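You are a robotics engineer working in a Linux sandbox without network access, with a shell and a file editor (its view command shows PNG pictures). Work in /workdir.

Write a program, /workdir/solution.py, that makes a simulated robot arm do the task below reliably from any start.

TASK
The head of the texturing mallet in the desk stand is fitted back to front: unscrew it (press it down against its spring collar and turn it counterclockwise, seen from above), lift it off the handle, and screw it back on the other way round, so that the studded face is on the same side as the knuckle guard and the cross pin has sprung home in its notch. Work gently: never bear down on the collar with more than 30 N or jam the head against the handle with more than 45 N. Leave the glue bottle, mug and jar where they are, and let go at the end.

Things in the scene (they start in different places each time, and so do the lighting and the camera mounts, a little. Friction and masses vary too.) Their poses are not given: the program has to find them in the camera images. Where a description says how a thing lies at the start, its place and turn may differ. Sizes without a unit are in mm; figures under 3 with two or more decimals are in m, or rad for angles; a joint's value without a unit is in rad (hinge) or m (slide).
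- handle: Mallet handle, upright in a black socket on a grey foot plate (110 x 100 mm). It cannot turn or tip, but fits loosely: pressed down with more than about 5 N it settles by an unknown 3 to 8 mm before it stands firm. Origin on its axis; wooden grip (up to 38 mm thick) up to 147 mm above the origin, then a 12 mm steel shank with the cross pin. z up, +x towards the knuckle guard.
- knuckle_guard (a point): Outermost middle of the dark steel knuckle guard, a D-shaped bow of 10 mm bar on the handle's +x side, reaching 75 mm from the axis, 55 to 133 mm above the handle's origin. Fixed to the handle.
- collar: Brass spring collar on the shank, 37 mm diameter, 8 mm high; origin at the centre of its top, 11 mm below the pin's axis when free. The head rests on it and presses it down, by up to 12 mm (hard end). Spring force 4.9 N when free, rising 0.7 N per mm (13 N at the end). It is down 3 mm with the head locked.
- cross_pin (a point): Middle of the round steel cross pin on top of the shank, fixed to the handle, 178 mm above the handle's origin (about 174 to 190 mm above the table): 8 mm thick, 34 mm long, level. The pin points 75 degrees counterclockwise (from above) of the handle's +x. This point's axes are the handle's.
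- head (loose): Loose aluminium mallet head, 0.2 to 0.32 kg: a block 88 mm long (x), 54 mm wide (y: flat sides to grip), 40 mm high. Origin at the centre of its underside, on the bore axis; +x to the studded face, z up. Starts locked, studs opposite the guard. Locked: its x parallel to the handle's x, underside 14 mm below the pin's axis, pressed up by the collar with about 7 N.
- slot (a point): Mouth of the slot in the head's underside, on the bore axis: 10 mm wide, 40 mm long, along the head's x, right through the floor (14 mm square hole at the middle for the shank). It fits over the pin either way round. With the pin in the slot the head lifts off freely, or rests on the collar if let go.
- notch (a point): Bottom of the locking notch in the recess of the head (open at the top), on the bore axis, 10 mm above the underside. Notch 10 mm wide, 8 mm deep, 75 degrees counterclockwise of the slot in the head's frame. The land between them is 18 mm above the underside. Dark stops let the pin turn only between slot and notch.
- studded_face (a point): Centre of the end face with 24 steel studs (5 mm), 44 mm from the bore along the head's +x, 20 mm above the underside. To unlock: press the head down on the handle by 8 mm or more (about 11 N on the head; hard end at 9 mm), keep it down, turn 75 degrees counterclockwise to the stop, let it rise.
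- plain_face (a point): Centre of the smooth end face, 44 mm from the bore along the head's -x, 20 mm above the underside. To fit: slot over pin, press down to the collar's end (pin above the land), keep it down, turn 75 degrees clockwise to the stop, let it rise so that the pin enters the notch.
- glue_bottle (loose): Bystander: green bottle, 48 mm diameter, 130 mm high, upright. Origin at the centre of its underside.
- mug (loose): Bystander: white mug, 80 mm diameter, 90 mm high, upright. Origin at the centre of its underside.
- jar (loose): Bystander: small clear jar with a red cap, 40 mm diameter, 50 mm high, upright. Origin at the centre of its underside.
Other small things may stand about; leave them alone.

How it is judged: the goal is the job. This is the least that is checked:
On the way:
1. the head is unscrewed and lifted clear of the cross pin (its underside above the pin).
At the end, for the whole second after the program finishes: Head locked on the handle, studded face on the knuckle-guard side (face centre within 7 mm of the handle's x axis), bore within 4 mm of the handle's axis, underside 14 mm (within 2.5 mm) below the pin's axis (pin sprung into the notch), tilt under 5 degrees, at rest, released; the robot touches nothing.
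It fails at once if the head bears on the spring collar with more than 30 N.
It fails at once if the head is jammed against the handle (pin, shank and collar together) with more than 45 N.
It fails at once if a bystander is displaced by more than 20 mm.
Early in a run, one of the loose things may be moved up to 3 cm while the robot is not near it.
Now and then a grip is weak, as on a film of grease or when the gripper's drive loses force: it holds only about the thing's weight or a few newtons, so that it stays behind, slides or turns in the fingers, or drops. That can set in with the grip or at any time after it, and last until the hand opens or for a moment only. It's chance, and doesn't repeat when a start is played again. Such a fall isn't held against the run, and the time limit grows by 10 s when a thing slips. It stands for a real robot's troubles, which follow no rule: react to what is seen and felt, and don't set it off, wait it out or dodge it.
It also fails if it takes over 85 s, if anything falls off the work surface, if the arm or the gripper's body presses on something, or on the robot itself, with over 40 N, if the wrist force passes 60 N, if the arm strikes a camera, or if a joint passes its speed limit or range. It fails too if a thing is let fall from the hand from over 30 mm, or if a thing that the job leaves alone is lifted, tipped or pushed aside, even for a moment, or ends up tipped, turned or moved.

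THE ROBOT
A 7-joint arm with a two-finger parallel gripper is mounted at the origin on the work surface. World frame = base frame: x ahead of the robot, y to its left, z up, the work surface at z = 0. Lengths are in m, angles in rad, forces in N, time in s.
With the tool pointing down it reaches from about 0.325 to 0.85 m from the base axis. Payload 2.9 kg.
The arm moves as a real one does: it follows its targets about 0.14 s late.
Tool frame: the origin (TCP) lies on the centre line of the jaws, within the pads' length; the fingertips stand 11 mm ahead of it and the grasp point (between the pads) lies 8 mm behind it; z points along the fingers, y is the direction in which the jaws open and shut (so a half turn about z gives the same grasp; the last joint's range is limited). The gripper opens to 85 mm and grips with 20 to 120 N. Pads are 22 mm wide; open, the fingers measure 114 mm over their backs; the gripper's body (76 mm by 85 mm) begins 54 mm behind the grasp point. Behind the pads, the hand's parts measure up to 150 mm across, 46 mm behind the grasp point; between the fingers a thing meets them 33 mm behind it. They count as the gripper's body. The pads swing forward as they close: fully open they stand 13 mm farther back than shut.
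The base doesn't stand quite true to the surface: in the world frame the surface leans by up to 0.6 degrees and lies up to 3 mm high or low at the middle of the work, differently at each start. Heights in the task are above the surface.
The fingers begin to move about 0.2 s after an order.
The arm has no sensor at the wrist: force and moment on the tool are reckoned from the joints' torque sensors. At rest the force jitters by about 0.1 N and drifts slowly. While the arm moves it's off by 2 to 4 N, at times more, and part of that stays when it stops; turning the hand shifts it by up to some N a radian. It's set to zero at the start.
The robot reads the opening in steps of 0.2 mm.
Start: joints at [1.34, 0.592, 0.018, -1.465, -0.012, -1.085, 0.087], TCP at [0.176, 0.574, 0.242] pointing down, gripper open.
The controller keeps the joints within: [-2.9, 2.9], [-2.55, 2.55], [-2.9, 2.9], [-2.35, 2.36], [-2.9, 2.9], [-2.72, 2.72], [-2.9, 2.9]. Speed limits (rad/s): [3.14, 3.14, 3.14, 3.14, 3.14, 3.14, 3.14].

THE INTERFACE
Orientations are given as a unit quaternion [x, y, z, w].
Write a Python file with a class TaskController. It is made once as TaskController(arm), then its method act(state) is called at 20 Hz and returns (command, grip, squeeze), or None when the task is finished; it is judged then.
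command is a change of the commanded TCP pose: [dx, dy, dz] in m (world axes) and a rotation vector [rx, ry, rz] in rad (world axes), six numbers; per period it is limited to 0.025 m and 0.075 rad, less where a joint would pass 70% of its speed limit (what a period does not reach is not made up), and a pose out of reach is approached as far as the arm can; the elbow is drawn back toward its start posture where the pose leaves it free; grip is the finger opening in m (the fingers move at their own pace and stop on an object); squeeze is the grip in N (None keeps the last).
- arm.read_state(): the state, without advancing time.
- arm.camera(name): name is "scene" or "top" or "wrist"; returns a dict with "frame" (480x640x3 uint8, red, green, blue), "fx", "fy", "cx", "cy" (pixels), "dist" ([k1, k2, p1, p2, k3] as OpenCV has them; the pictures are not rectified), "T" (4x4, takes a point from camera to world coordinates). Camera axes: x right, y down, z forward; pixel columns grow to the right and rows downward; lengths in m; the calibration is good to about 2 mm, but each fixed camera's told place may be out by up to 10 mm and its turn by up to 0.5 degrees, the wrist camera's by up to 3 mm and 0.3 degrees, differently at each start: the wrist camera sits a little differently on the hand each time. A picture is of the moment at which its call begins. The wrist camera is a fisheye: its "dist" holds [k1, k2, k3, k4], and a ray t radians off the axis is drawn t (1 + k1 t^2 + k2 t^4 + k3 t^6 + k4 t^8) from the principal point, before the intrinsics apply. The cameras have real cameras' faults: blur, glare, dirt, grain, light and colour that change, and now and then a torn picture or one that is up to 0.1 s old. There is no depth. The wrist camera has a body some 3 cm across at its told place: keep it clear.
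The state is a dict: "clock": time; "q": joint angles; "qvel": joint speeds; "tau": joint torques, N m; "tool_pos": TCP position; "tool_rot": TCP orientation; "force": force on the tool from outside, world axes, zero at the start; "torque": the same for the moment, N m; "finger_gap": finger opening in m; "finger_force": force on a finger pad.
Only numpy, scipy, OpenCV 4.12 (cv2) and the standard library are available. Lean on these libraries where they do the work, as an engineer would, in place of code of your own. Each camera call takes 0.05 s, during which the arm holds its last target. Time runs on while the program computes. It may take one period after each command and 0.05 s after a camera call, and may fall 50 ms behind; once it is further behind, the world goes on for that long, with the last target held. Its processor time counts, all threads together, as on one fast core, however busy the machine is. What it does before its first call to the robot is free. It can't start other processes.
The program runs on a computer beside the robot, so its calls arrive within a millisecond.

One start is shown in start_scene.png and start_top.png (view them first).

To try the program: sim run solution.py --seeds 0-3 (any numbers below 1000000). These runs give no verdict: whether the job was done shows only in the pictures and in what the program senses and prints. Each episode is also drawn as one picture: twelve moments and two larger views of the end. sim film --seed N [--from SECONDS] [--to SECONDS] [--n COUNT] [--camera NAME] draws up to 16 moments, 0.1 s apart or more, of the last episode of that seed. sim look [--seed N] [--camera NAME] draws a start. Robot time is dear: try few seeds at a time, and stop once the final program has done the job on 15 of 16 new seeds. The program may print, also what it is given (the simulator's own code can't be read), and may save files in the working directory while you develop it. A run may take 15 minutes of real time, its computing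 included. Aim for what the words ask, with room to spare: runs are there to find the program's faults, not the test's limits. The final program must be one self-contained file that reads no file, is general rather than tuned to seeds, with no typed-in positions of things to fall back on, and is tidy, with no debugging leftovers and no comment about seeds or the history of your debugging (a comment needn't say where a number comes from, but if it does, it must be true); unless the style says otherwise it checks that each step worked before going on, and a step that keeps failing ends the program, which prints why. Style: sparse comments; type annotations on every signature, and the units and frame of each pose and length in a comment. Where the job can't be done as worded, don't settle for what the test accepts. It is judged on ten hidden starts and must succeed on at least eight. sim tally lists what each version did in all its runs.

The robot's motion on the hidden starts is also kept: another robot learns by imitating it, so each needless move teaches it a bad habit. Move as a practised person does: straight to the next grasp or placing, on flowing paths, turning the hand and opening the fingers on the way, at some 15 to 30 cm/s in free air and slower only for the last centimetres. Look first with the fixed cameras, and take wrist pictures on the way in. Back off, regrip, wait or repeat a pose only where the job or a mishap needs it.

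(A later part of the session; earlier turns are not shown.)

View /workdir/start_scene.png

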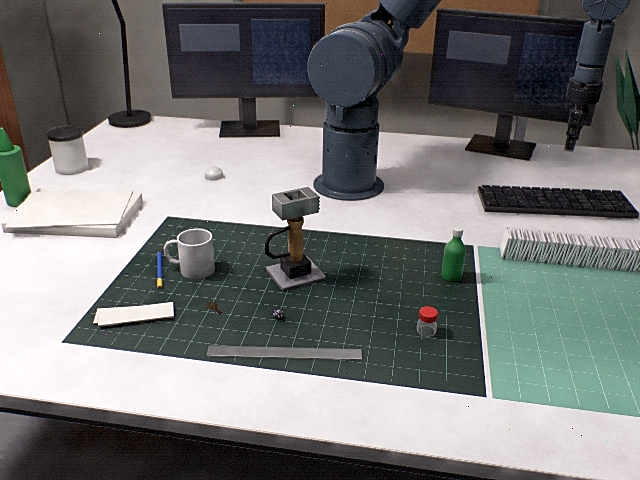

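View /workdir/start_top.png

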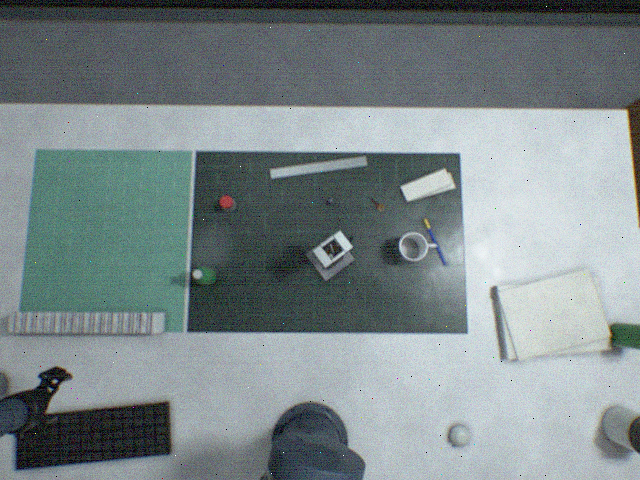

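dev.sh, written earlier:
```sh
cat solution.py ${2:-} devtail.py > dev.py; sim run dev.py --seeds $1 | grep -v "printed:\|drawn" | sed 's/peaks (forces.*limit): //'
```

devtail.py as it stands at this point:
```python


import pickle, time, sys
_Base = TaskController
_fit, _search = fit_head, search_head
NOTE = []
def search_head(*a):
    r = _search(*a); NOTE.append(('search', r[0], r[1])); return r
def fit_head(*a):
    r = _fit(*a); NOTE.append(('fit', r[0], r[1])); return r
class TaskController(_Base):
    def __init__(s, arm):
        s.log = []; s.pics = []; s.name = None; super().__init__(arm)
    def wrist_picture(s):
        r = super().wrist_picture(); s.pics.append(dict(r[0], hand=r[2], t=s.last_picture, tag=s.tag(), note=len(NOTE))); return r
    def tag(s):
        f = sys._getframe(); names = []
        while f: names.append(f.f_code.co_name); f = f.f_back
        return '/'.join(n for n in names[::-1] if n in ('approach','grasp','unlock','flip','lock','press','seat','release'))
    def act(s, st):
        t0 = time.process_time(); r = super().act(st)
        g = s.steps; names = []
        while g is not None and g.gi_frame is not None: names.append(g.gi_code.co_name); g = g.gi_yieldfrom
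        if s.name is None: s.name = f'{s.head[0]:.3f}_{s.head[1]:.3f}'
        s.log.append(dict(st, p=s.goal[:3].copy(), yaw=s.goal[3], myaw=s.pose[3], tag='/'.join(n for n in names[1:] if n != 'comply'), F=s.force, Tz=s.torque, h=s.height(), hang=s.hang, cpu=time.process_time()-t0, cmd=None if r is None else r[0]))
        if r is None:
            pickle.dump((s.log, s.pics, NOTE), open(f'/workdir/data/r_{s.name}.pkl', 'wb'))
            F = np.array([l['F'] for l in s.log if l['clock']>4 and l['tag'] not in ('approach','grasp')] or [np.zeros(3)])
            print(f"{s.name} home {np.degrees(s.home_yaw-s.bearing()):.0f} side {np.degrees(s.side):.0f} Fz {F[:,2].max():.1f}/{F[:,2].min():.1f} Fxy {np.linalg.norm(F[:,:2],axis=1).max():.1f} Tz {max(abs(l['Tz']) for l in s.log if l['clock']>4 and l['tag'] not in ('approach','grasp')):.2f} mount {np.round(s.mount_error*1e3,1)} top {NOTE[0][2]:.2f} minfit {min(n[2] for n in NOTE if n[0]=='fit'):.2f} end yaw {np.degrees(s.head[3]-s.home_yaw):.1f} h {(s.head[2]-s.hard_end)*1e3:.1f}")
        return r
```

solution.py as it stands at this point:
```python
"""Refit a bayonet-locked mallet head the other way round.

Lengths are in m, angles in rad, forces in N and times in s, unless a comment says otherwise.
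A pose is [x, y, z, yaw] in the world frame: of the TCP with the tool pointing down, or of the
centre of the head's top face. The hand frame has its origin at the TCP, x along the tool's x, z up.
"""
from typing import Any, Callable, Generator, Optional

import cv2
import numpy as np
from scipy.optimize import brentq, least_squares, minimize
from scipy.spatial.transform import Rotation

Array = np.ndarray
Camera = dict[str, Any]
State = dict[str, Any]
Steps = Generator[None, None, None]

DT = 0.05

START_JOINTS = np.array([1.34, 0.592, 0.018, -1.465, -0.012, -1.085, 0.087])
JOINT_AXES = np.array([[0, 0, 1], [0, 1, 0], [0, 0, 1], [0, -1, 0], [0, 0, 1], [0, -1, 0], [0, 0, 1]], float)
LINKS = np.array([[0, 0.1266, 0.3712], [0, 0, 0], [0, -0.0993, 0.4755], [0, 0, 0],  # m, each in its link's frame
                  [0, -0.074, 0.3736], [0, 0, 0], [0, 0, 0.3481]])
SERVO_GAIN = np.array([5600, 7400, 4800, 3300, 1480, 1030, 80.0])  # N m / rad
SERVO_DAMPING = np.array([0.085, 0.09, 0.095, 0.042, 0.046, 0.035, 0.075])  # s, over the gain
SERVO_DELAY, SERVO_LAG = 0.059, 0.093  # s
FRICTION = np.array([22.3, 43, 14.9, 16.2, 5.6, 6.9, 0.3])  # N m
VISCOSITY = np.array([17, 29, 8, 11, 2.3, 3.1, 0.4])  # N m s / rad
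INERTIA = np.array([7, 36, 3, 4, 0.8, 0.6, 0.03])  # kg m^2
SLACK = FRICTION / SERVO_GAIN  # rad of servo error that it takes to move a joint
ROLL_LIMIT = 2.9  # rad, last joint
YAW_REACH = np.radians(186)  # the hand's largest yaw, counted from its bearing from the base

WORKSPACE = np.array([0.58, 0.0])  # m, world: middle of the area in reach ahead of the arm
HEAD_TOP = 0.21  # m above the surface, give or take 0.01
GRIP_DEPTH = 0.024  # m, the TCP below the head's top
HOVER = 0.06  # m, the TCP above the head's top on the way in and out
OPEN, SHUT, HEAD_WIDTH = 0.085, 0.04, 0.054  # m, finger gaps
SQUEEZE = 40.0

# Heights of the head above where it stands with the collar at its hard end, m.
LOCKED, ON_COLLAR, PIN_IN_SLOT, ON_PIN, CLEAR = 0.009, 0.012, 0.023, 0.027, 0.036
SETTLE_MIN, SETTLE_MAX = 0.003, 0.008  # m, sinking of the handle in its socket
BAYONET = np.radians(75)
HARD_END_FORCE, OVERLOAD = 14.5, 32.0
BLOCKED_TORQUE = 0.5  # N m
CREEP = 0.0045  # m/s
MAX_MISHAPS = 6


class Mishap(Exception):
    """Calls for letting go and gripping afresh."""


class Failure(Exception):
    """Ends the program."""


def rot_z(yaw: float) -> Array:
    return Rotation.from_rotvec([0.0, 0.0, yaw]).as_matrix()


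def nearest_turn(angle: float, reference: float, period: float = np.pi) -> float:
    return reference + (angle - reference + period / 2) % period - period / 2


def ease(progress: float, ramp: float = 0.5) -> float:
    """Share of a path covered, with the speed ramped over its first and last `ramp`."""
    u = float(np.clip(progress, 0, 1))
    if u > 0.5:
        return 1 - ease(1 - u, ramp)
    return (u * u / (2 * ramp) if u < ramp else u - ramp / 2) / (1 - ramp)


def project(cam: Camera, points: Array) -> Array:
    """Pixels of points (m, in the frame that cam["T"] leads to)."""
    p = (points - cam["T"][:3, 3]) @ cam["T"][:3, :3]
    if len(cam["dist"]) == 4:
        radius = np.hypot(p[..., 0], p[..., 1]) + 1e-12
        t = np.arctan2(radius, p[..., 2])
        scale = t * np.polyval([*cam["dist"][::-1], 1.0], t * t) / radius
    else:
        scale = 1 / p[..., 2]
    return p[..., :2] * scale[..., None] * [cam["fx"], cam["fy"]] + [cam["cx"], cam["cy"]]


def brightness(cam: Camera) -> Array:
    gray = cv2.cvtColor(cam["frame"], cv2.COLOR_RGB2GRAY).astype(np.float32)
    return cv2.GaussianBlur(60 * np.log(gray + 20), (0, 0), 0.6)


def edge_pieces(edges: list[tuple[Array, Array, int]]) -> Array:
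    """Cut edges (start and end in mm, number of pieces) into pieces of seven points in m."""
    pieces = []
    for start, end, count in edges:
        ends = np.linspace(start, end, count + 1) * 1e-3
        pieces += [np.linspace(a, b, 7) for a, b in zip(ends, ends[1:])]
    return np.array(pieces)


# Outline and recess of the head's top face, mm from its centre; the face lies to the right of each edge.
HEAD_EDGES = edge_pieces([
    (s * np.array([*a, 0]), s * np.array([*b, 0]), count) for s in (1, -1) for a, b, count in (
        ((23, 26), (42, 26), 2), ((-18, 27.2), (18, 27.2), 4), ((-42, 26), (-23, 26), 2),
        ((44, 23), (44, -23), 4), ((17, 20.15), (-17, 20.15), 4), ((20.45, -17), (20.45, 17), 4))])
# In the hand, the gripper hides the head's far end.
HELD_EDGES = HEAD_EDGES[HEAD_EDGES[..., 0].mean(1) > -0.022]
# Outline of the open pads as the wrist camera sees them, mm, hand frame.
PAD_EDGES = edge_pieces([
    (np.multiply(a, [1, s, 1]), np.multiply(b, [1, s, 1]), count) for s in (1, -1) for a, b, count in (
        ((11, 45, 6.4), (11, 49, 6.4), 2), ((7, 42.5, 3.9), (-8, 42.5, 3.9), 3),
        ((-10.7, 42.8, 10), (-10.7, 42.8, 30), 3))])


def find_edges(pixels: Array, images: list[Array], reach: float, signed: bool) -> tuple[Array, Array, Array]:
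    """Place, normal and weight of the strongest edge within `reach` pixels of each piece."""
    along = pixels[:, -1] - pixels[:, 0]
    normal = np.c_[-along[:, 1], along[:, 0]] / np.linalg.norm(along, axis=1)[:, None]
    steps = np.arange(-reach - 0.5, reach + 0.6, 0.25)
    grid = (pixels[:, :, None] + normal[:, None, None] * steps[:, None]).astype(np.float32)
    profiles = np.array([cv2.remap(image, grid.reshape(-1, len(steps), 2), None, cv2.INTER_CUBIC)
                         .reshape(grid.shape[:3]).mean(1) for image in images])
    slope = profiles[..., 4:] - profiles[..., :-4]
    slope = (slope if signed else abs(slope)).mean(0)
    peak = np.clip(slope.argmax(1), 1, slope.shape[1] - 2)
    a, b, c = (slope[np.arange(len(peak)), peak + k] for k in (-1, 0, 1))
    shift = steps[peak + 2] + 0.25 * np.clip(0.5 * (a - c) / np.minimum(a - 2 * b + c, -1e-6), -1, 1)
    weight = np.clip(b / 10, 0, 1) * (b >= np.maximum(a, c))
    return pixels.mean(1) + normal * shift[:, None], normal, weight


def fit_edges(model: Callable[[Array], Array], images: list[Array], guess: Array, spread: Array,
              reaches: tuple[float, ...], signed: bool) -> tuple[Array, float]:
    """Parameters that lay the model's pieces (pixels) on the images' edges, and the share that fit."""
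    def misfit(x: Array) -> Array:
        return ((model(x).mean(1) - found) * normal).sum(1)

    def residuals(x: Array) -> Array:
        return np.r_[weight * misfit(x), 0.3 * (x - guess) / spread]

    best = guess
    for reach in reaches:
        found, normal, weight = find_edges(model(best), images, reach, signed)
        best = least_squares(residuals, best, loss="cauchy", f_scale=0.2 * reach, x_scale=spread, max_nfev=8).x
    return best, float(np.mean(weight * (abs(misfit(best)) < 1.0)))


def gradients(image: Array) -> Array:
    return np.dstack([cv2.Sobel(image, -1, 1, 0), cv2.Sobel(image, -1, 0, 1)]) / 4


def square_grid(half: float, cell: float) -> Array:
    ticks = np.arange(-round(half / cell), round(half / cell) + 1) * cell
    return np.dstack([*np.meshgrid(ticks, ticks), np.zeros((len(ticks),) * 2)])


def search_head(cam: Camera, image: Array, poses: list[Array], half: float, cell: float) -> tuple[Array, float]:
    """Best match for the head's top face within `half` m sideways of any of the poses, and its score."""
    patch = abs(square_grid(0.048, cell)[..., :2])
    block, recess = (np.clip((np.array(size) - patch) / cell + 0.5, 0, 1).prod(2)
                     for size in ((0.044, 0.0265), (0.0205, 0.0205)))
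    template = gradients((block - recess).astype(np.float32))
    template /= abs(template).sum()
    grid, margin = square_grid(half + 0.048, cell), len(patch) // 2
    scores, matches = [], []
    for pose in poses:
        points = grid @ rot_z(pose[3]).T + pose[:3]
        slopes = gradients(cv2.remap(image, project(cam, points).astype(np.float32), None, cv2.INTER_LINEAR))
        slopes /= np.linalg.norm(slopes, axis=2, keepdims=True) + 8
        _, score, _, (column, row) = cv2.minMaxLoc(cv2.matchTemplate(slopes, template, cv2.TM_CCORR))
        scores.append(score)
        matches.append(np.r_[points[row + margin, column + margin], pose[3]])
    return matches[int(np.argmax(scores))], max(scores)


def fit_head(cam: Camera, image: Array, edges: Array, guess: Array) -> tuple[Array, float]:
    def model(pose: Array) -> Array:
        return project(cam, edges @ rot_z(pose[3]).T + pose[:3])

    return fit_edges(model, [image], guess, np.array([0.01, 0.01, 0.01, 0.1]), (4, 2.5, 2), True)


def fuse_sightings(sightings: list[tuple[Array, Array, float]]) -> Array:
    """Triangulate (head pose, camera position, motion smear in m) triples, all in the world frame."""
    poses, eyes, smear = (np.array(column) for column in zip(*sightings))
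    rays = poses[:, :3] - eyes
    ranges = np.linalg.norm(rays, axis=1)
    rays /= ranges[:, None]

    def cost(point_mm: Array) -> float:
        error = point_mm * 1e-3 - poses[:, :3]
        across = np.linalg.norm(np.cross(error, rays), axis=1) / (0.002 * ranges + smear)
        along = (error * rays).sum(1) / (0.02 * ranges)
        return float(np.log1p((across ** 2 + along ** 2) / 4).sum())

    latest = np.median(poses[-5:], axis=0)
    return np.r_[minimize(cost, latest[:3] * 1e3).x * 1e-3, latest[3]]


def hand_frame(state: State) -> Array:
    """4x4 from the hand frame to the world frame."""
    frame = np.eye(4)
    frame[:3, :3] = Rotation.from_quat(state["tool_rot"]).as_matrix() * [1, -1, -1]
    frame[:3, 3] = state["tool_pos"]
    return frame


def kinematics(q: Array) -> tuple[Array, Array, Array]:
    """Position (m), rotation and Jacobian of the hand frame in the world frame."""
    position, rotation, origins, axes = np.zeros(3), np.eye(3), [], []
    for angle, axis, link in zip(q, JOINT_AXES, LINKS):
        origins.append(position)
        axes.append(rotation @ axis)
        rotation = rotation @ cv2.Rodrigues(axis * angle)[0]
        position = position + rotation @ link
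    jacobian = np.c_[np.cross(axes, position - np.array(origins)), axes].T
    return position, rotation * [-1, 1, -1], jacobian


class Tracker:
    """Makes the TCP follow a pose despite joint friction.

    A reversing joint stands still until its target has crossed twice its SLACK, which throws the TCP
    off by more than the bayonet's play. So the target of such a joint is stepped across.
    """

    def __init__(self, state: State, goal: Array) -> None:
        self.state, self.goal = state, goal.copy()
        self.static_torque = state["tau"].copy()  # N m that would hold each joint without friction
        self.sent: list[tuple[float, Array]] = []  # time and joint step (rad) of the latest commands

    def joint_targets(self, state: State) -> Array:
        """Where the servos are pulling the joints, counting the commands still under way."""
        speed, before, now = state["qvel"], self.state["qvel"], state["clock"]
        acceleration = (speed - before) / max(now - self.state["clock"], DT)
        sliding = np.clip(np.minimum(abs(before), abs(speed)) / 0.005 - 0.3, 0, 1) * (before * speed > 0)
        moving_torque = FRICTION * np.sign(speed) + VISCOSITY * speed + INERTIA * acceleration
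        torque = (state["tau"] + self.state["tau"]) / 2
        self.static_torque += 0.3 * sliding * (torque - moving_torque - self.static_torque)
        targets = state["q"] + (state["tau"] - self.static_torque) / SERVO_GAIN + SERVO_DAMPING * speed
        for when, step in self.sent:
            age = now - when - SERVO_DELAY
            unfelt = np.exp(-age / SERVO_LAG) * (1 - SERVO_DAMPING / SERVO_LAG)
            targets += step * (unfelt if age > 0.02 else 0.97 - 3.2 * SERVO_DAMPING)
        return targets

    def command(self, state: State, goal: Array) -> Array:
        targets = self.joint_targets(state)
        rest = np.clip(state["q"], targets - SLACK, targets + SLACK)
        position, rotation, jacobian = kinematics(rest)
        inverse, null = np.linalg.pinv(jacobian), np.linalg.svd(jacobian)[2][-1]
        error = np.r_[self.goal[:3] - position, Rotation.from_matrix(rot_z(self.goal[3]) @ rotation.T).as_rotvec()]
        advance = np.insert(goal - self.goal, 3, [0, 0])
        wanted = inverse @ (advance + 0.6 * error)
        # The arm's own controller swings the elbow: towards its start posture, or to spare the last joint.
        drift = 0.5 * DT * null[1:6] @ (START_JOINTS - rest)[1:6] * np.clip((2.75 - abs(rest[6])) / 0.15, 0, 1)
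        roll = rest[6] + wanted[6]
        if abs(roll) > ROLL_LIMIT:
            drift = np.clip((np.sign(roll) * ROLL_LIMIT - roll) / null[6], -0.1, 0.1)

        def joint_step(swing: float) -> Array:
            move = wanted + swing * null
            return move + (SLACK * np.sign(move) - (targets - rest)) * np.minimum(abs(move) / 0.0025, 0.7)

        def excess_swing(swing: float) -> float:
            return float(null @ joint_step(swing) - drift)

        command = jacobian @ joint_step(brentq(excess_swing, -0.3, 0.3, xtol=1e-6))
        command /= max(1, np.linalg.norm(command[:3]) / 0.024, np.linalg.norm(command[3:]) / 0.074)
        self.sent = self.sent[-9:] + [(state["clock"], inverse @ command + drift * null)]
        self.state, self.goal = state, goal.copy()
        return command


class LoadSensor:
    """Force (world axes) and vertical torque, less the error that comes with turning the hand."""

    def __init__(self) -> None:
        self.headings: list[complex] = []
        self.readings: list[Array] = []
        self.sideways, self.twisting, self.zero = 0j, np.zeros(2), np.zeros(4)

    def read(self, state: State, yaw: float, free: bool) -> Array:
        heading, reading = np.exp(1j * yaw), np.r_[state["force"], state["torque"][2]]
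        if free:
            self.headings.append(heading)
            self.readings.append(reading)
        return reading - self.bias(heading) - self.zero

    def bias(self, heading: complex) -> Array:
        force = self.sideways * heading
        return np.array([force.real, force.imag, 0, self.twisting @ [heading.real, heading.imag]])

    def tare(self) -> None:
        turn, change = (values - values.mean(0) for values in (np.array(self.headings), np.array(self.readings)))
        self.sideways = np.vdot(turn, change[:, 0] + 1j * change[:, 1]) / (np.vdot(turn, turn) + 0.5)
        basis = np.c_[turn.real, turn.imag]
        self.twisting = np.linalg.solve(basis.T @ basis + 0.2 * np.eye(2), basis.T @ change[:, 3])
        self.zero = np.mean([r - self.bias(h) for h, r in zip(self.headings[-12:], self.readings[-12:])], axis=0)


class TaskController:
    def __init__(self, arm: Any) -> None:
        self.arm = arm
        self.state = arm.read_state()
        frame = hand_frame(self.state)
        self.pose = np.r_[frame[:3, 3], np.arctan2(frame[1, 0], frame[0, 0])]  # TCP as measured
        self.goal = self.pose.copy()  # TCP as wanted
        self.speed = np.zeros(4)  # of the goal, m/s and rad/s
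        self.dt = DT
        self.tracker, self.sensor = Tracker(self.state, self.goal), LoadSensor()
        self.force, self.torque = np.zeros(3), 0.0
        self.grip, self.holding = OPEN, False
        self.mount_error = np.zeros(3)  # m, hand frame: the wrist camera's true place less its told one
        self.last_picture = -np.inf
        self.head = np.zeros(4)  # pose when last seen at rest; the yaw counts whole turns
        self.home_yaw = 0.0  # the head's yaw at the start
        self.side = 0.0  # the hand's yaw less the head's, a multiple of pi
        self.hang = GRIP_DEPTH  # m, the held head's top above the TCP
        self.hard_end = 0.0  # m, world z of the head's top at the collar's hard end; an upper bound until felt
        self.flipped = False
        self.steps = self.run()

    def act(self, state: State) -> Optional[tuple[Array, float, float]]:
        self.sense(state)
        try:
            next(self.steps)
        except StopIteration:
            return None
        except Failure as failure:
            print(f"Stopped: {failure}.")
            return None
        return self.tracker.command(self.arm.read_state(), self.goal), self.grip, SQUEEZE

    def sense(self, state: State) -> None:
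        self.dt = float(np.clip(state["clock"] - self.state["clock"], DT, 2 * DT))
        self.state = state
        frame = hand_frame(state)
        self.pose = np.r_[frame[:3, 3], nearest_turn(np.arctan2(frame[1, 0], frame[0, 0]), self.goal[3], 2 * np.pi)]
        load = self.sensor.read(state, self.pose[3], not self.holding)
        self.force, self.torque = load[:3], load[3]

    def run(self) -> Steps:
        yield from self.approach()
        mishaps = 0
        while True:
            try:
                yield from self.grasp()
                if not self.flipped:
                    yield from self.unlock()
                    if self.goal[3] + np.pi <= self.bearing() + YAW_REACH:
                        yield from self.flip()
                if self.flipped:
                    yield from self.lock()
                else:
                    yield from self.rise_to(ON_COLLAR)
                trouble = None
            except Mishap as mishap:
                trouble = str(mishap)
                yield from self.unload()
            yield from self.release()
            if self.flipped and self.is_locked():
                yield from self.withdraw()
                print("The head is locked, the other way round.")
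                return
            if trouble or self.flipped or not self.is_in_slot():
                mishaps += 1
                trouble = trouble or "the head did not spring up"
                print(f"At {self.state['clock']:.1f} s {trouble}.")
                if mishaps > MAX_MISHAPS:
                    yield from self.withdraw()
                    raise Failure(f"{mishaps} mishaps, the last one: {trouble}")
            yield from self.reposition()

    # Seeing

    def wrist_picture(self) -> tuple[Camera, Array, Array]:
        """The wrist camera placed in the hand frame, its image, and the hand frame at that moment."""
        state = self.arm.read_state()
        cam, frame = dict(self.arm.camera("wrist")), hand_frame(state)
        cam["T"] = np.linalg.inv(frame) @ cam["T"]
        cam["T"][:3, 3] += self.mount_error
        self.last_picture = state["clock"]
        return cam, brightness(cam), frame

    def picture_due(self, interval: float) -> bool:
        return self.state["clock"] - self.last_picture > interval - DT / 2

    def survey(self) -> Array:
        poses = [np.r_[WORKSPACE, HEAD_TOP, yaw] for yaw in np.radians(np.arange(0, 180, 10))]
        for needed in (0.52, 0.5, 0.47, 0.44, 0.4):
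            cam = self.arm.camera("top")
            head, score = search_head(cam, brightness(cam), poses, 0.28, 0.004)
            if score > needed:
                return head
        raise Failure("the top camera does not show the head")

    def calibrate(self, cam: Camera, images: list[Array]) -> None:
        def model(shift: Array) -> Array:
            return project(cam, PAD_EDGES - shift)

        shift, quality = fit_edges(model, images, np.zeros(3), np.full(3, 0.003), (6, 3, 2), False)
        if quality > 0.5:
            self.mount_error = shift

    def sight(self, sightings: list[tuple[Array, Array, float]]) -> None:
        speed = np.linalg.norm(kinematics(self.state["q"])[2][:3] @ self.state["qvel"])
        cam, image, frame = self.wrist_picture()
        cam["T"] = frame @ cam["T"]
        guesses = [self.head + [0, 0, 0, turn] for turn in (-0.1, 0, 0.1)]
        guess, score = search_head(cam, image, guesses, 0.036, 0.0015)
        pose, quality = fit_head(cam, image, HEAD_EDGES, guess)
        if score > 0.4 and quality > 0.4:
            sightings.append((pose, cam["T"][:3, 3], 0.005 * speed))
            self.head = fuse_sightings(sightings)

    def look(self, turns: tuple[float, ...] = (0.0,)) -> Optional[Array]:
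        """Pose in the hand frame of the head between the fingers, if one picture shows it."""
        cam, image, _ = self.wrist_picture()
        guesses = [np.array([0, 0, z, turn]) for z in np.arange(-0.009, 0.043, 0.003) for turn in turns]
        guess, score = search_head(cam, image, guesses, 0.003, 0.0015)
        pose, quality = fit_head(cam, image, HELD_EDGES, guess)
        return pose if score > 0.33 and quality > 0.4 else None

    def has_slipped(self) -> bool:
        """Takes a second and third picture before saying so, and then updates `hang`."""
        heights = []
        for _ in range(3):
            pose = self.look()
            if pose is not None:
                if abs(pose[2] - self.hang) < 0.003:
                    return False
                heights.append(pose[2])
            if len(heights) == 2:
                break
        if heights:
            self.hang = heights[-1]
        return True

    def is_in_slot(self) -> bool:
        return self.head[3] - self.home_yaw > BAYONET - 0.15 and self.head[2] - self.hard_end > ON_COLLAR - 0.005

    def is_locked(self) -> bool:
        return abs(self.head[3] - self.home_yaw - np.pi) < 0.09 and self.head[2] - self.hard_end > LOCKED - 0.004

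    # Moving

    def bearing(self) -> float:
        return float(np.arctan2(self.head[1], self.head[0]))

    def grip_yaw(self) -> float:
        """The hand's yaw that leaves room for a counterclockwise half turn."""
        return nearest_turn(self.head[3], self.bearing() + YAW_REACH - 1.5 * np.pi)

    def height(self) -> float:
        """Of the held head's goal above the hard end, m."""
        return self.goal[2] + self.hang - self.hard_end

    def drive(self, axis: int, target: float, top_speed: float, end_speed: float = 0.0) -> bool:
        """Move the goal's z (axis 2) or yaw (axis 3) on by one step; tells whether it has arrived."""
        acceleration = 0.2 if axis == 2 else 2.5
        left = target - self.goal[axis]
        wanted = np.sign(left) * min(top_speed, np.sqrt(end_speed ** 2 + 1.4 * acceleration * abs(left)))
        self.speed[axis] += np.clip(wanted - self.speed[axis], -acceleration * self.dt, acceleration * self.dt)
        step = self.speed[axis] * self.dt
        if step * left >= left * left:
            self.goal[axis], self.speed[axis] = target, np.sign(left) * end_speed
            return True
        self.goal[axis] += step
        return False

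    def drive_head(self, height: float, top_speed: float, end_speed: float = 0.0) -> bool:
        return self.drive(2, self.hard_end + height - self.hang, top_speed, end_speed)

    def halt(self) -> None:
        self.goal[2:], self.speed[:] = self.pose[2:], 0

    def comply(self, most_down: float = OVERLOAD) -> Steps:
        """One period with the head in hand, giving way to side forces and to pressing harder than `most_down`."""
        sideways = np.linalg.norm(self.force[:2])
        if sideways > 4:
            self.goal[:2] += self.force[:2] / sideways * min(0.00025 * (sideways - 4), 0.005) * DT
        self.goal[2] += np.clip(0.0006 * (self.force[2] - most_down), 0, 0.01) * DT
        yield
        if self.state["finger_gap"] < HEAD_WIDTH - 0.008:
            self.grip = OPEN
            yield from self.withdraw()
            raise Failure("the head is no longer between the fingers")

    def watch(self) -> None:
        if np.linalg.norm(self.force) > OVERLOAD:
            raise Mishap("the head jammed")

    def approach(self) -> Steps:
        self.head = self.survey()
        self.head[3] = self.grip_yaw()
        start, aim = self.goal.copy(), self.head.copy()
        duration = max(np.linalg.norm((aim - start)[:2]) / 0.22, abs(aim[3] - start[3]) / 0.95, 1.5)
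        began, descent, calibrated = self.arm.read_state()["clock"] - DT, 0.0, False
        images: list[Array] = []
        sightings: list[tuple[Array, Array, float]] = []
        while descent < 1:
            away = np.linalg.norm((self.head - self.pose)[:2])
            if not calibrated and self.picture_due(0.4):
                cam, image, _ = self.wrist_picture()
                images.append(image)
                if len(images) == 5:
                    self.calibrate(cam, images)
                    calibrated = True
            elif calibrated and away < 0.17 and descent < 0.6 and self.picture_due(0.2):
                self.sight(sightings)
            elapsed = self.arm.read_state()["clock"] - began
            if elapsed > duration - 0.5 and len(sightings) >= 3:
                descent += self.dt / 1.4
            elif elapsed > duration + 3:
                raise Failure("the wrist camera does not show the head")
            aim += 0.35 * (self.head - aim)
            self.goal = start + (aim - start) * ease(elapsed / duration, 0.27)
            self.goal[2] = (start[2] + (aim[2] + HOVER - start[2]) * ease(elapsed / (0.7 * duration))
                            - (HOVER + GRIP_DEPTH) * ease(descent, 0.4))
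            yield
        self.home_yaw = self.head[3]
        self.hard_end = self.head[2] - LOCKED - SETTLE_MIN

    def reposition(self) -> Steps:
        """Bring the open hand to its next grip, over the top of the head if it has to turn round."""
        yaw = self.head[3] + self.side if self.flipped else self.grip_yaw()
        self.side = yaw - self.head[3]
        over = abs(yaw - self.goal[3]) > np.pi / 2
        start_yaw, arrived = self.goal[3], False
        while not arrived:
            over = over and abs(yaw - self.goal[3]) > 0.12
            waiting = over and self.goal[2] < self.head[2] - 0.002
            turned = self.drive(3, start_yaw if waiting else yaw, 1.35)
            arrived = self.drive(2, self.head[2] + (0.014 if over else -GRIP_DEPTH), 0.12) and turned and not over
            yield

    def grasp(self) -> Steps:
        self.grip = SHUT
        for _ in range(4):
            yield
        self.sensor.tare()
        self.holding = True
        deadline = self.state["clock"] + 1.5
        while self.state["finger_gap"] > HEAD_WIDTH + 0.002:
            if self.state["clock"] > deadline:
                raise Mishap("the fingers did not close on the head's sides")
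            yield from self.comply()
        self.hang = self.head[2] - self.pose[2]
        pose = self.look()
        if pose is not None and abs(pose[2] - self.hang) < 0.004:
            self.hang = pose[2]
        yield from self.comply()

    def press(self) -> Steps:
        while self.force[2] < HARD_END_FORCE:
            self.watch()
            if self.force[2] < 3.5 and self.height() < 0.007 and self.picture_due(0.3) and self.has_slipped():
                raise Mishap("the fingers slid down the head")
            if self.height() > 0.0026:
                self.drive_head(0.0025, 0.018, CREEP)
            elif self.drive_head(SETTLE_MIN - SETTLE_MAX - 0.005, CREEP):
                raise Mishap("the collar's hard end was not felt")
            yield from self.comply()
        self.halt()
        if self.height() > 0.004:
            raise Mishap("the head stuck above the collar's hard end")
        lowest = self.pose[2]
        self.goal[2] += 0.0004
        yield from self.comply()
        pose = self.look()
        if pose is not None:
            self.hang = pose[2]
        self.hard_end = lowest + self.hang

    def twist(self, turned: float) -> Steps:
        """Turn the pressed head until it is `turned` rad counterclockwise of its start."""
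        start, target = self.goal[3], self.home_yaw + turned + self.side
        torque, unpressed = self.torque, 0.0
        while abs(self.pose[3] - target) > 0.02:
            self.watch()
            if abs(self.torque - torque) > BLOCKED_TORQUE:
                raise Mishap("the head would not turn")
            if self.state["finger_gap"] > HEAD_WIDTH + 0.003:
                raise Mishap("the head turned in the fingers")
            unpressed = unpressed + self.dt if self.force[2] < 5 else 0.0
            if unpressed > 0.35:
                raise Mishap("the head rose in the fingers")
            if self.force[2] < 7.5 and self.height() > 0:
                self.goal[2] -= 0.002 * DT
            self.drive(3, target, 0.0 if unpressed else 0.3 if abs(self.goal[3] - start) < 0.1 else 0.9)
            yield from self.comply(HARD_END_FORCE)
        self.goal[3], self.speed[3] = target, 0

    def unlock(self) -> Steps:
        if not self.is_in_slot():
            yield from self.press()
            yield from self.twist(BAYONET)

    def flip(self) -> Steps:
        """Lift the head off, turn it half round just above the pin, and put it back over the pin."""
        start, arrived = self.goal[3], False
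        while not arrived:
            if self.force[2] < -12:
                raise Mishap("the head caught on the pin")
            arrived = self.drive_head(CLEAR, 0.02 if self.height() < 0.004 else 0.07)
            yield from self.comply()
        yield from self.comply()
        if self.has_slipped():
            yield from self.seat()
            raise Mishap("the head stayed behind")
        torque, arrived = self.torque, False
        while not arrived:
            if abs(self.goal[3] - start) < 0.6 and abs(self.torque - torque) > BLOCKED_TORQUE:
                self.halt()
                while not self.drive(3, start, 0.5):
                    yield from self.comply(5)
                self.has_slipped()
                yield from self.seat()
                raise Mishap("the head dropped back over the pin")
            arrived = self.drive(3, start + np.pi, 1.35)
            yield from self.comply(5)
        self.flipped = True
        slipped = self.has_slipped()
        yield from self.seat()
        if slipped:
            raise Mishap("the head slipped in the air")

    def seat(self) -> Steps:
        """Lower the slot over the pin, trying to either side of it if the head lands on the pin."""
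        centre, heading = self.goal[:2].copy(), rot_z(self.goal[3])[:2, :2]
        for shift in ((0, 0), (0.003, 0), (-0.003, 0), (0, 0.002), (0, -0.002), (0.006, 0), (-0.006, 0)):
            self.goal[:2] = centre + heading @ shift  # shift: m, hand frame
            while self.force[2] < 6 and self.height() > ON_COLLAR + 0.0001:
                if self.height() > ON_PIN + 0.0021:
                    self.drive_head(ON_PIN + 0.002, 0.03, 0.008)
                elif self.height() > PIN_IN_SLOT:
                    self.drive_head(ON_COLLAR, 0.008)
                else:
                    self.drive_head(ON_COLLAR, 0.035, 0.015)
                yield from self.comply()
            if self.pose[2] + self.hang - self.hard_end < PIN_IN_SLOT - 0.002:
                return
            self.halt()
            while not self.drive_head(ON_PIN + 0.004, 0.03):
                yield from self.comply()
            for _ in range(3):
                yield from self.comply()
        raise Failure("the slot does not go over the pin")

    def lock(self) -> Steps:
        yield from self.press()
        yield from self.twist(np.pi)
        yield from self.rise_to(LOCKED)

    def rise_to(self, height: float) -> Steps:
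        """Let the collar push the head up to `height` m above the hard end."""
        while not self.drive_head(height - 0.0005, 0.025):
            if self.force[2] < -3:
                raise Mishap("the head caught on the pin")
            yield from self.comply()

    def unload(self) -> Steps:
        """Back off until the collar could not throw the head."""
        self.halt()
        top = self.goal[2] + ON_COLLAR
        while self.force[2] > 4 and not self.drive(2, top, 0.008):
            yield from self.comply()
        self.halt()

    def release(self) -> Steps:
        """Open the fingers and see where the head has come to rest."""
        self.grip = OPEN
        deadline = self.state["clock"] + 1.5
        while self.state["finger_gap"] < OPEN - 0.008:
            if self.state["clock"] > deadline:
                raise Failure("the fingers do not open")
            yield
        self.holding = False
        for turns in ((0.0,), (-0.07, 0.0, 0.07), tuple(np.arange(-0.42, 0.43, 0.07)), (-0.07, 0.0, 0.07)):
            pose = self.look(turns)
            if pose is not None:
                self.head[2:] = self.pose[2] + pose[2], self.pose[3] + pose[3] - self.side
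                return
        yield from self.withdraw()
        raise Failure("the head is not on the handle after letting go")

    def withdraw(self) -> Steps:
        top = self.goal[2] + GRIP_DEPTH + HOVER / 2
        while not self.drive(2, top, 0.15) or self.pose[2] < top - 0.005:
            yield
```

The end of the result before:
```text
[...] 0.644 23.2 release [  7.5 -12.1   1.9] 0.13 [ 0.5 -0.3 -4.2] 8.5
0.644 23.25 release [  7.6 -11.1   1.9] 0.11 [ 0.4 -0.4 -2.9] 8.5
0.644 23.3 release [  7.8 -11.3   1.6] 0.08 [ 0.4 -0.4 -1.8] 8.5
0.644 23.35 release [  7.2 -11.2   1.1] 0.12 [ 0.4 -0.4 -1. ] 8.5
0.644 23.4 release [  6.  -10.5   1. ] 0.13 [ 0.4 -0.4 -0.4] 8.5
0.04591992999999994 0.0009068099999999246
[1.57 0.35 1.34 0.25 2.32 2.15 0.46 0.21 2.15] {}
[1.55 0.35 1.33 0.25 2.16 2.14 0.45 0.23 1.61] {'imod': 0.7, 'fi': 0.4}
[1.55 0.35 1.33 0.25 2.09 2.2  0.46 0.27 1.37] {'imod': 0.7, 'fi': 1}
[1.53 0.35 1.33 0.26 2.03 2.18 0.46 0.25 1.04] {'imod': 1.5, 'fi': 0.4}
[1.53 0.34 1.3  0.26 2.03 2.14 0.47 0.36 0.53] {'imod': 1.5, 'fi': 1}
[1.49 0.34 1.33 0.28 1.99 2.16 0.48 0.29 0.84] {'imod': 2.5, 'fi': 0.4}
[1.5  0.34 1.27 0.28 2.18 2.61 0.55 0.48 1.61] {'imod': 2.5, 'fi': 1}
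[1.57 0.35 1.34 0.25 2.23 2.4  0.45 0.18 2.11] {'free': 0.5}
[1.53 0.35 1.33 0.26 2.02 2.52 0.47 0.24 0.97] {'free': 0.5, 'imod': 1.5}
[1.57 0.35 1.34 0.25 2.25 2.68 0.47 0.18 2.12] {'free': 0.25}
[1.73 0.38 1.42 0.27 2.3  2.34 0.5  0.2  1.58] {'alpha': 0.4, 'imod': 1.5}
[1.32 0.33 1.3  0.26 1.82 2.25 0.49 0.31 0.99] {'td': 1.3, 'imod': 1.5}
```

```bash
cd /workdir; python3 - <<'E'
import pickle,glob,numpy as np
for fn in glob.glob('data/r_*'):
    log=[l for l in pickle.load(open(fn,'rb'))[0] if l['clock']>4.8]; T=np.array([l['Tz'] for l in log]); F=np.array([l['F'][2] for l in log]); m=np.array(['twist' in l['tag'] or l['tag']=='flip' for l in log])
    fast=slow=0;o=[]
    for x in T: fast+=.6*(x-fast); slow+=.08*(x-slow); o.append(fast-slow)
    tw=np.array(['twist' in l['tag'] for l in log]); F2=(F+np.roll(F,1))/2
    print(fn,np.sort(abs(np.array(o))[m])[-4:].round(2),'F twist',np.median(F[tw]).round(1),np.sort(F2[tw])[:3].round(1))
s=open('solution.py').read()
def rep(a,b,n=1):
    global s
    assert s.count(a)==n,a; s=s.replace(a,b)
rep('''        self.sent: list[tuple[float, Array]] = []  # time''','''        self.expected = state["q"].copy()  # rad, the joint targets that the last command should have left
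        self.creep = np.zeros(7)  # rad per period that the servos' integrators add to the targets
        self.sent: list[tuple[float, Array]] = []  # time''')
rep('''        acceleration = (speed - before) / max(now - self.state["clock"], DT)
''','''        interval = max(now - self.state["clock"], DT)
''')
rep("INERTIA * acceleration","INERTIA * (speed - before) / interval")
rep('''        self.static_torque += 0.3 * sliding * (torque - moving_torque - self.static_torque)
''','''        correction = 0.3 * sliding * (torque - moving_torque - self.static_torque)
        self.static_torque += correction
''')
rep('''        return targets

''','''        self.creep += 0.5 * ((targets + correction / SERVO_GAIN - self.expected) * DT / interval - self.creep)
        self.expected = targets
        return targets + 1.3 * self.creep

''')
rep('''        command /= max(1, np.linalg.norm(command[:3]) / 0.024, np.linalg.norm(command[3:]) / 0.074)
        self.sent = self.sent[-9:] + [(state["clock"], inverse @ command + drift * null)]
''','''        command[:3] /= max(1, np.linalg.norm(command[:3]) / 0.0245)
        command[3:] /= max(1, np.linalg.norm(command[3:]) / 0.074)
        step = inverse @ command + drift * null
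        self.expected = self.expected + step
        self.sent = self.sent[-9:] + [(state["clock"], step)]
''')
rep("HARD_END_FORCE, OVERLOAD = 14.5, 32.0\nBLOCKED_TORQUE = 0.5  # N m\nCREEP = 0.0045  # m/s\n","HARD_END_FORCE, OVERLOAD = 14.0, 32.0\nBLOCKED_TORQUE = 0.28  # N m\nCREEP = 0.0032  # m/s\nTIME_LIMIT = 80.0\n")
rep("        self.dt = DT\n","")
rep('''        self.dt = float(np.clip(state["clock"] - self.state["clock"], DT, 2 * DT))\n''',"")
rep("self.force, self.torque = np.zeros(3), 0.0\n","""self.force = np.zeros(3)  # world axes
        self.torque_means = np.zeros(2)  # N m about z, a quick and a slow running mean
        self.spring_force = 0.0  # felt just short of the collar's hard end
""")
rep("self.force, self.torque = load[:3], load[3]","""self.force = load[:3]
        self.torque_means += [0.6, 0.08] * (load[3] - self.torque_means)""")
rep("        self.last_picture = -np.inf\n","        self.last_picture = -np.inf\n        self.picture_frame = frame  # the hand frame at the last wrist picture\n")
rep('''        try:
            next(self.steps)
''','''        try:
            if state["clock"] > TIME_LIMIT:
                raise Failure("time is up")
            next(self.steps)
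''')
rep('''tuple[Camera, Array, Array]:
        """The wrist camera placed in the hand frame, its image, and the hand frame at that moment."""
        state = self.arm.read_state()
        cam, frame = dict(self.arm.camera("wrist")), hand_frame(state)
        cam["T"] = np.linalg.inv(frame) @ cam["T"]
        cam["T"][:3, 3] += self.mount_error
        self.last_picture = state["clock"]
        return cam, brightness(cam), frame
''','''tuple[Camera, Array]:
        """The wrist camera placed in the hand frame, and its image."""
        state = self.arm.read_state()
        self.last_picture, self.picture_frame = state["clock"], hand_frame(state)
        cam = dict(self.arm.camera("wrist"))
        cam["T"] = np.linalg.inv(self.picture_frame) @ cam["T"]
        cam["T"][:3, 3] += self.mount_error
        return cam, brightness(cam)
''')
rep('''        cam, image, frame = self.wrist_picture()
        cam["T"] = frame @ cam["T"]''','''        cam, image = self.wrist_picture()
        cam["T"] = self.picture_frame @ cam["T"]''')
rep("cam, image, _ = self.wrist_picture()\n        guesses","cam, image = self.wrist_picture()\n        guesses")
rep("score > 0.33 and quality > 0.4 else","score + quality > 0.7 else")
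rep('''self.speed[axis] += np.clip(wanted - self.speed[axis], -acceleration * self.dt, acceleration * self.dt)
        step = self.speed[axis] * self.dt''','''self.speed[axis] += np.clip(wanted - self.speed[axis], -acceleration * DT, acceleration * DT)
        step = self.speed[axis] * DT''')
rep("0.00025 * (sideways - 4)","0.0003 * (sideways - 4)")
a=s.index("        began, descent, calibrated"); b=s.index("        self.home_yaw = self.head[3]")
s=s[:a]+'''        began, descent_began = self.arm.read_state()["clock"], np.inf
        descent, shoot = 0.0, True
        images: list[Array] = []
        sightings: list[tuple[Array, Array, float]] = []
        while descent < 1:
            if shoot and len(images) < PAD_PICTURES:
                cam, image = self.wrist_picture()
                images.append(image)
                if len(images) == PAD_PICTURES:
                    self.calibrate(cam, images)
            elif shoot:
                self.sight(sightings)
            if len(images) < PAD_PICTURES:
                shoot = self.picture_due(0.4)
            else:
                shoot = self.picture_due(0.15) and np.linalg.norm((self.head - self.pose)[:2]) < 0.17 and descent < 0.55
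            # A command before a picture stands for two periods, so it aims further ahead.
            elapsed = self.arm.read_state()["clock"] - began + shoot * DT / 2
            if elapsed > duration - 0.55 and len(sightings) >= 3:
                descent_began = min(descent_began, elapsed)
            elif elapsed > duration + 3:
                raise Failure("the wrist camera does not show the head")
            descent = (elapsed - descent_began) / 1.4
            aim += 0.35 * (self.head - aim)
            self.goal = start + (aim - start) * ease(elapsed / duration, 0.27)
            self.goal[2] = (start[2] + (aim[2] + HOVER - start[2]) * ease(elapsed / (0.7 * duration))
                            - (HOVER + GRIP_DEPTH) * ease(descent, 0.4))
            yield
'''+s[b:]
rep("SQUEEZE = 40.0\n","SQUEEZE = 40.0\nPAD_PICTURES = 4\n")
a=s.index("    def press(self)"); b=s.index("    def unlock(self)")
s=s[:a]+'''    def press(self) -> Steps:
        """Press the head down until the collar's hard end is felt, and hold it just above."""
        forces = [self.force[2]]
        while self.force[2] < HARD_END_FORCE:
            forces.append(self.force[2])
            self.watch()
            if self.force[2] < 6 and self.height() < 0.004 and self.picture_due(0.3) and self.has_slipped():
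                raise Mishap("the fingers slid down the head")
            if self.height() > 0.0026:
                self.drive_head(0.0025, 0.018, CREEP)
            elif self.drive_head(SETTLE_MIN - SETTLE_MAX - 0.005, CREEP if self.force[2] > 8 else 2 * CREEP):
                raise Mishap("the collar's hard end was not felt")
            yield from self.comply()
        self.halt()
        if self.height() > 0.004:
            raise Mishap("the head stuck above the collar's hard end")
        self.spring_force = min(float(np.median(forces[-8:])), 11.0)
        lowest = self.pose[2]
        self.goal[2] += 0.0005
        yield from self.comply()
        pose = self.look()
        if pose is not None:
            self.hang = pose[2]
        self.hard_end = lowest + self.hang
        yield from self.comply()

    def twist(self, turned: float) -> Steps:
        """Turn the pressed head until it is `turned` rad counterclockwise of its start."""
        start, target = self.goal[3], self.home_yaw + turned + self.side
        pressing, unpressed = self.spring_force, 0.0
        while abs(self.pose[3] - target) > 0.02:
            self.watch()
            if self.is_blocked():
                raise Mishap("the head would not turn")
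            if self.state["finger_gap"] > HEAD_WIDTH + 0.003:
                raise Mishap("the head turned in the fingers")
            pressing += 0.6 * (min(self.force[2], self.spring_force + 1) - pressing)
            unpressed = unpressed + DT if pressing < self.spring_force - 2.5 else 0.0
            if unpressed > 0.35:
                raise Mishap("the head rose in the fingers")
            if unpressed and self.height() > 0.0001:
                self.goal[2] -= CREEP * DT
            self.drive(3, target, 0.0 if unpressed else 0.3 if abs(self.goal[3] - start) < 0.1 else 0.9)
            yield from self.comply(HARD_END_FORCE)
        self.goal[3], self.speed[3] = target, 0

'''+s[b:]
rep("    def watch(self)",'''    def is_blocked(self) -> bool:
        return abs(self.torque_means[0] - self.torque_means[1]) > BLOCKED_TORQUE

    def watch(self)''')
rep("        torque, arrived = self.torque, False\n","        arrived = False\n")
rep("abs(self.torque - torque) > BLOCKED_TORQUE:\n                self.halt()","self.is_blocked():\n                self.halt()")
rep("self.head[2:] = self.pose[2] + pose[2], self.pose[3] + pose[3] - self.side","self.head[2:] = self.picture_frame[2, 3] + pose[2], self.pose[3] + pose[3] - self.side")
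rep("        self.sensor.tare()\n","        self.sensor.tare()\n        self.torque_means[:] = 0\n")
open('solution.py','w').write(s)
s=open('devtail.py').read()
s=s.replace("hand=r[2]","hand=s.picture_frame").replace("Tz=s.torque,","Tz=s.torque_means[0]-s.torque_means[1],")
open('devtail.py','w').write(s)
E
rm data/r_*; bash dev.sh 20-25
```

```text
data/r_0.544_-0.028.pkl [0.13 0.14 0.16 0.18] F twist 10.6 [9.5 9.7 9.9]
data/r_0.496_0.055.pkl [0.06 0.07 0.07 0.07] F twist 10.4 [9.4 9.5 9.7]
data/r_0.644_-0.017.pkl [0.06 0.07 0.08 0.08] F twist 9.6 [8.6 8.7 8.7]
data/r_0.580_-0.068.pkl [0.23 0.26 0.27 0.3 ] F twist 9.8 [-15.2 -12.5  -7.1]
seed 20: ran (31.75 s)
  {'wrist_N': 18.03, 'joint_speed': 0.4}
    At 5.8 s the fingers slid down the head.
    At 18.7 s the head stayed behind.
    The head is locked, the other way round.
    0.509_-0.013 home -61 side -180 Fz 19.2/-16.6 Fxy 6.7 Tz 0.11 mount [ 0.6 -1.1 -0.8] top 0.70 minfit 0.52 end yaw 179.7 h 9.5
seed 21: ran (28.15 s)
  {'wrist_N': 36.74, 'joint_speed': 0.41}
    At 5.4 s the head jammed.
    At 6.5 s the head jammed.
    At 14.5 s the head stayed behind.
    The head is locked, the other way round.
    0.612_0.012 home -91 side 0 Fz 21.3/-38.6 Fxy 14.6 Tz 0.21 mount [-0.1 -1.  -0.2] top 0.73 minfit 0.53 end yaw 179.0 h 10.1
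seed 22: ran (27.55 s)
  {'wrist_N': 21.07, 'joint_speed': 0.4}
    The head is locked, the other way round.
    0.521_-0.054 home -46 side -180 Fz 17.4/-15.3 Fxy 20.4 Tz 0.24 mount [ 2.  -0.7  1.2] top 0.69 minfit 0.37 end yaw 179.3 h 9.7
seed 23: ran (25.45 s)
  {'wrist_N': 42.33, 'joint_speed': 0.41}
    At 5.2 s the head jammed.
    At 10.7 s the head rose in the fingers.
    The head is locked, the other way round.
    0.564_0.020 home -93 side -0 Fz 20.0/-38.7 Fxy 24.4 Tz 0.16 mount [ 1.2 -0.8 -2.3] top 0.73 minfit 0.42 end yaw 179.4 h 10.2
seed 24: ran (28.15 s)
  {'wrist_N': 19.12, 'joint_speed': 0.4}
    At 6.0 s the fingers slid down the head.
    The head is locked, the other way round.
    0.567_-0.105 home -51 side -180 Fz 29.3/-13.0 Fxy 14.6 Tz 0.19 mount [-1.6 -3.4  1.1] top 0.68 minfit 0.51 end yaw 179.9 h 9.4
seed 25: ran (26.55 s)
  {'wrist_N': 18.56, 'joint_speed': 0.4}
    The head is locked, the other way round.
    0.494_-0.091 home -62 side -180 Fz 18.5/-17.7 Fxy 17.9 Tz 0.21 mount [ 2. -3. -0.] top 0.72 minfit 0.66 end yaw 179.5 h 10.0
6 run
```

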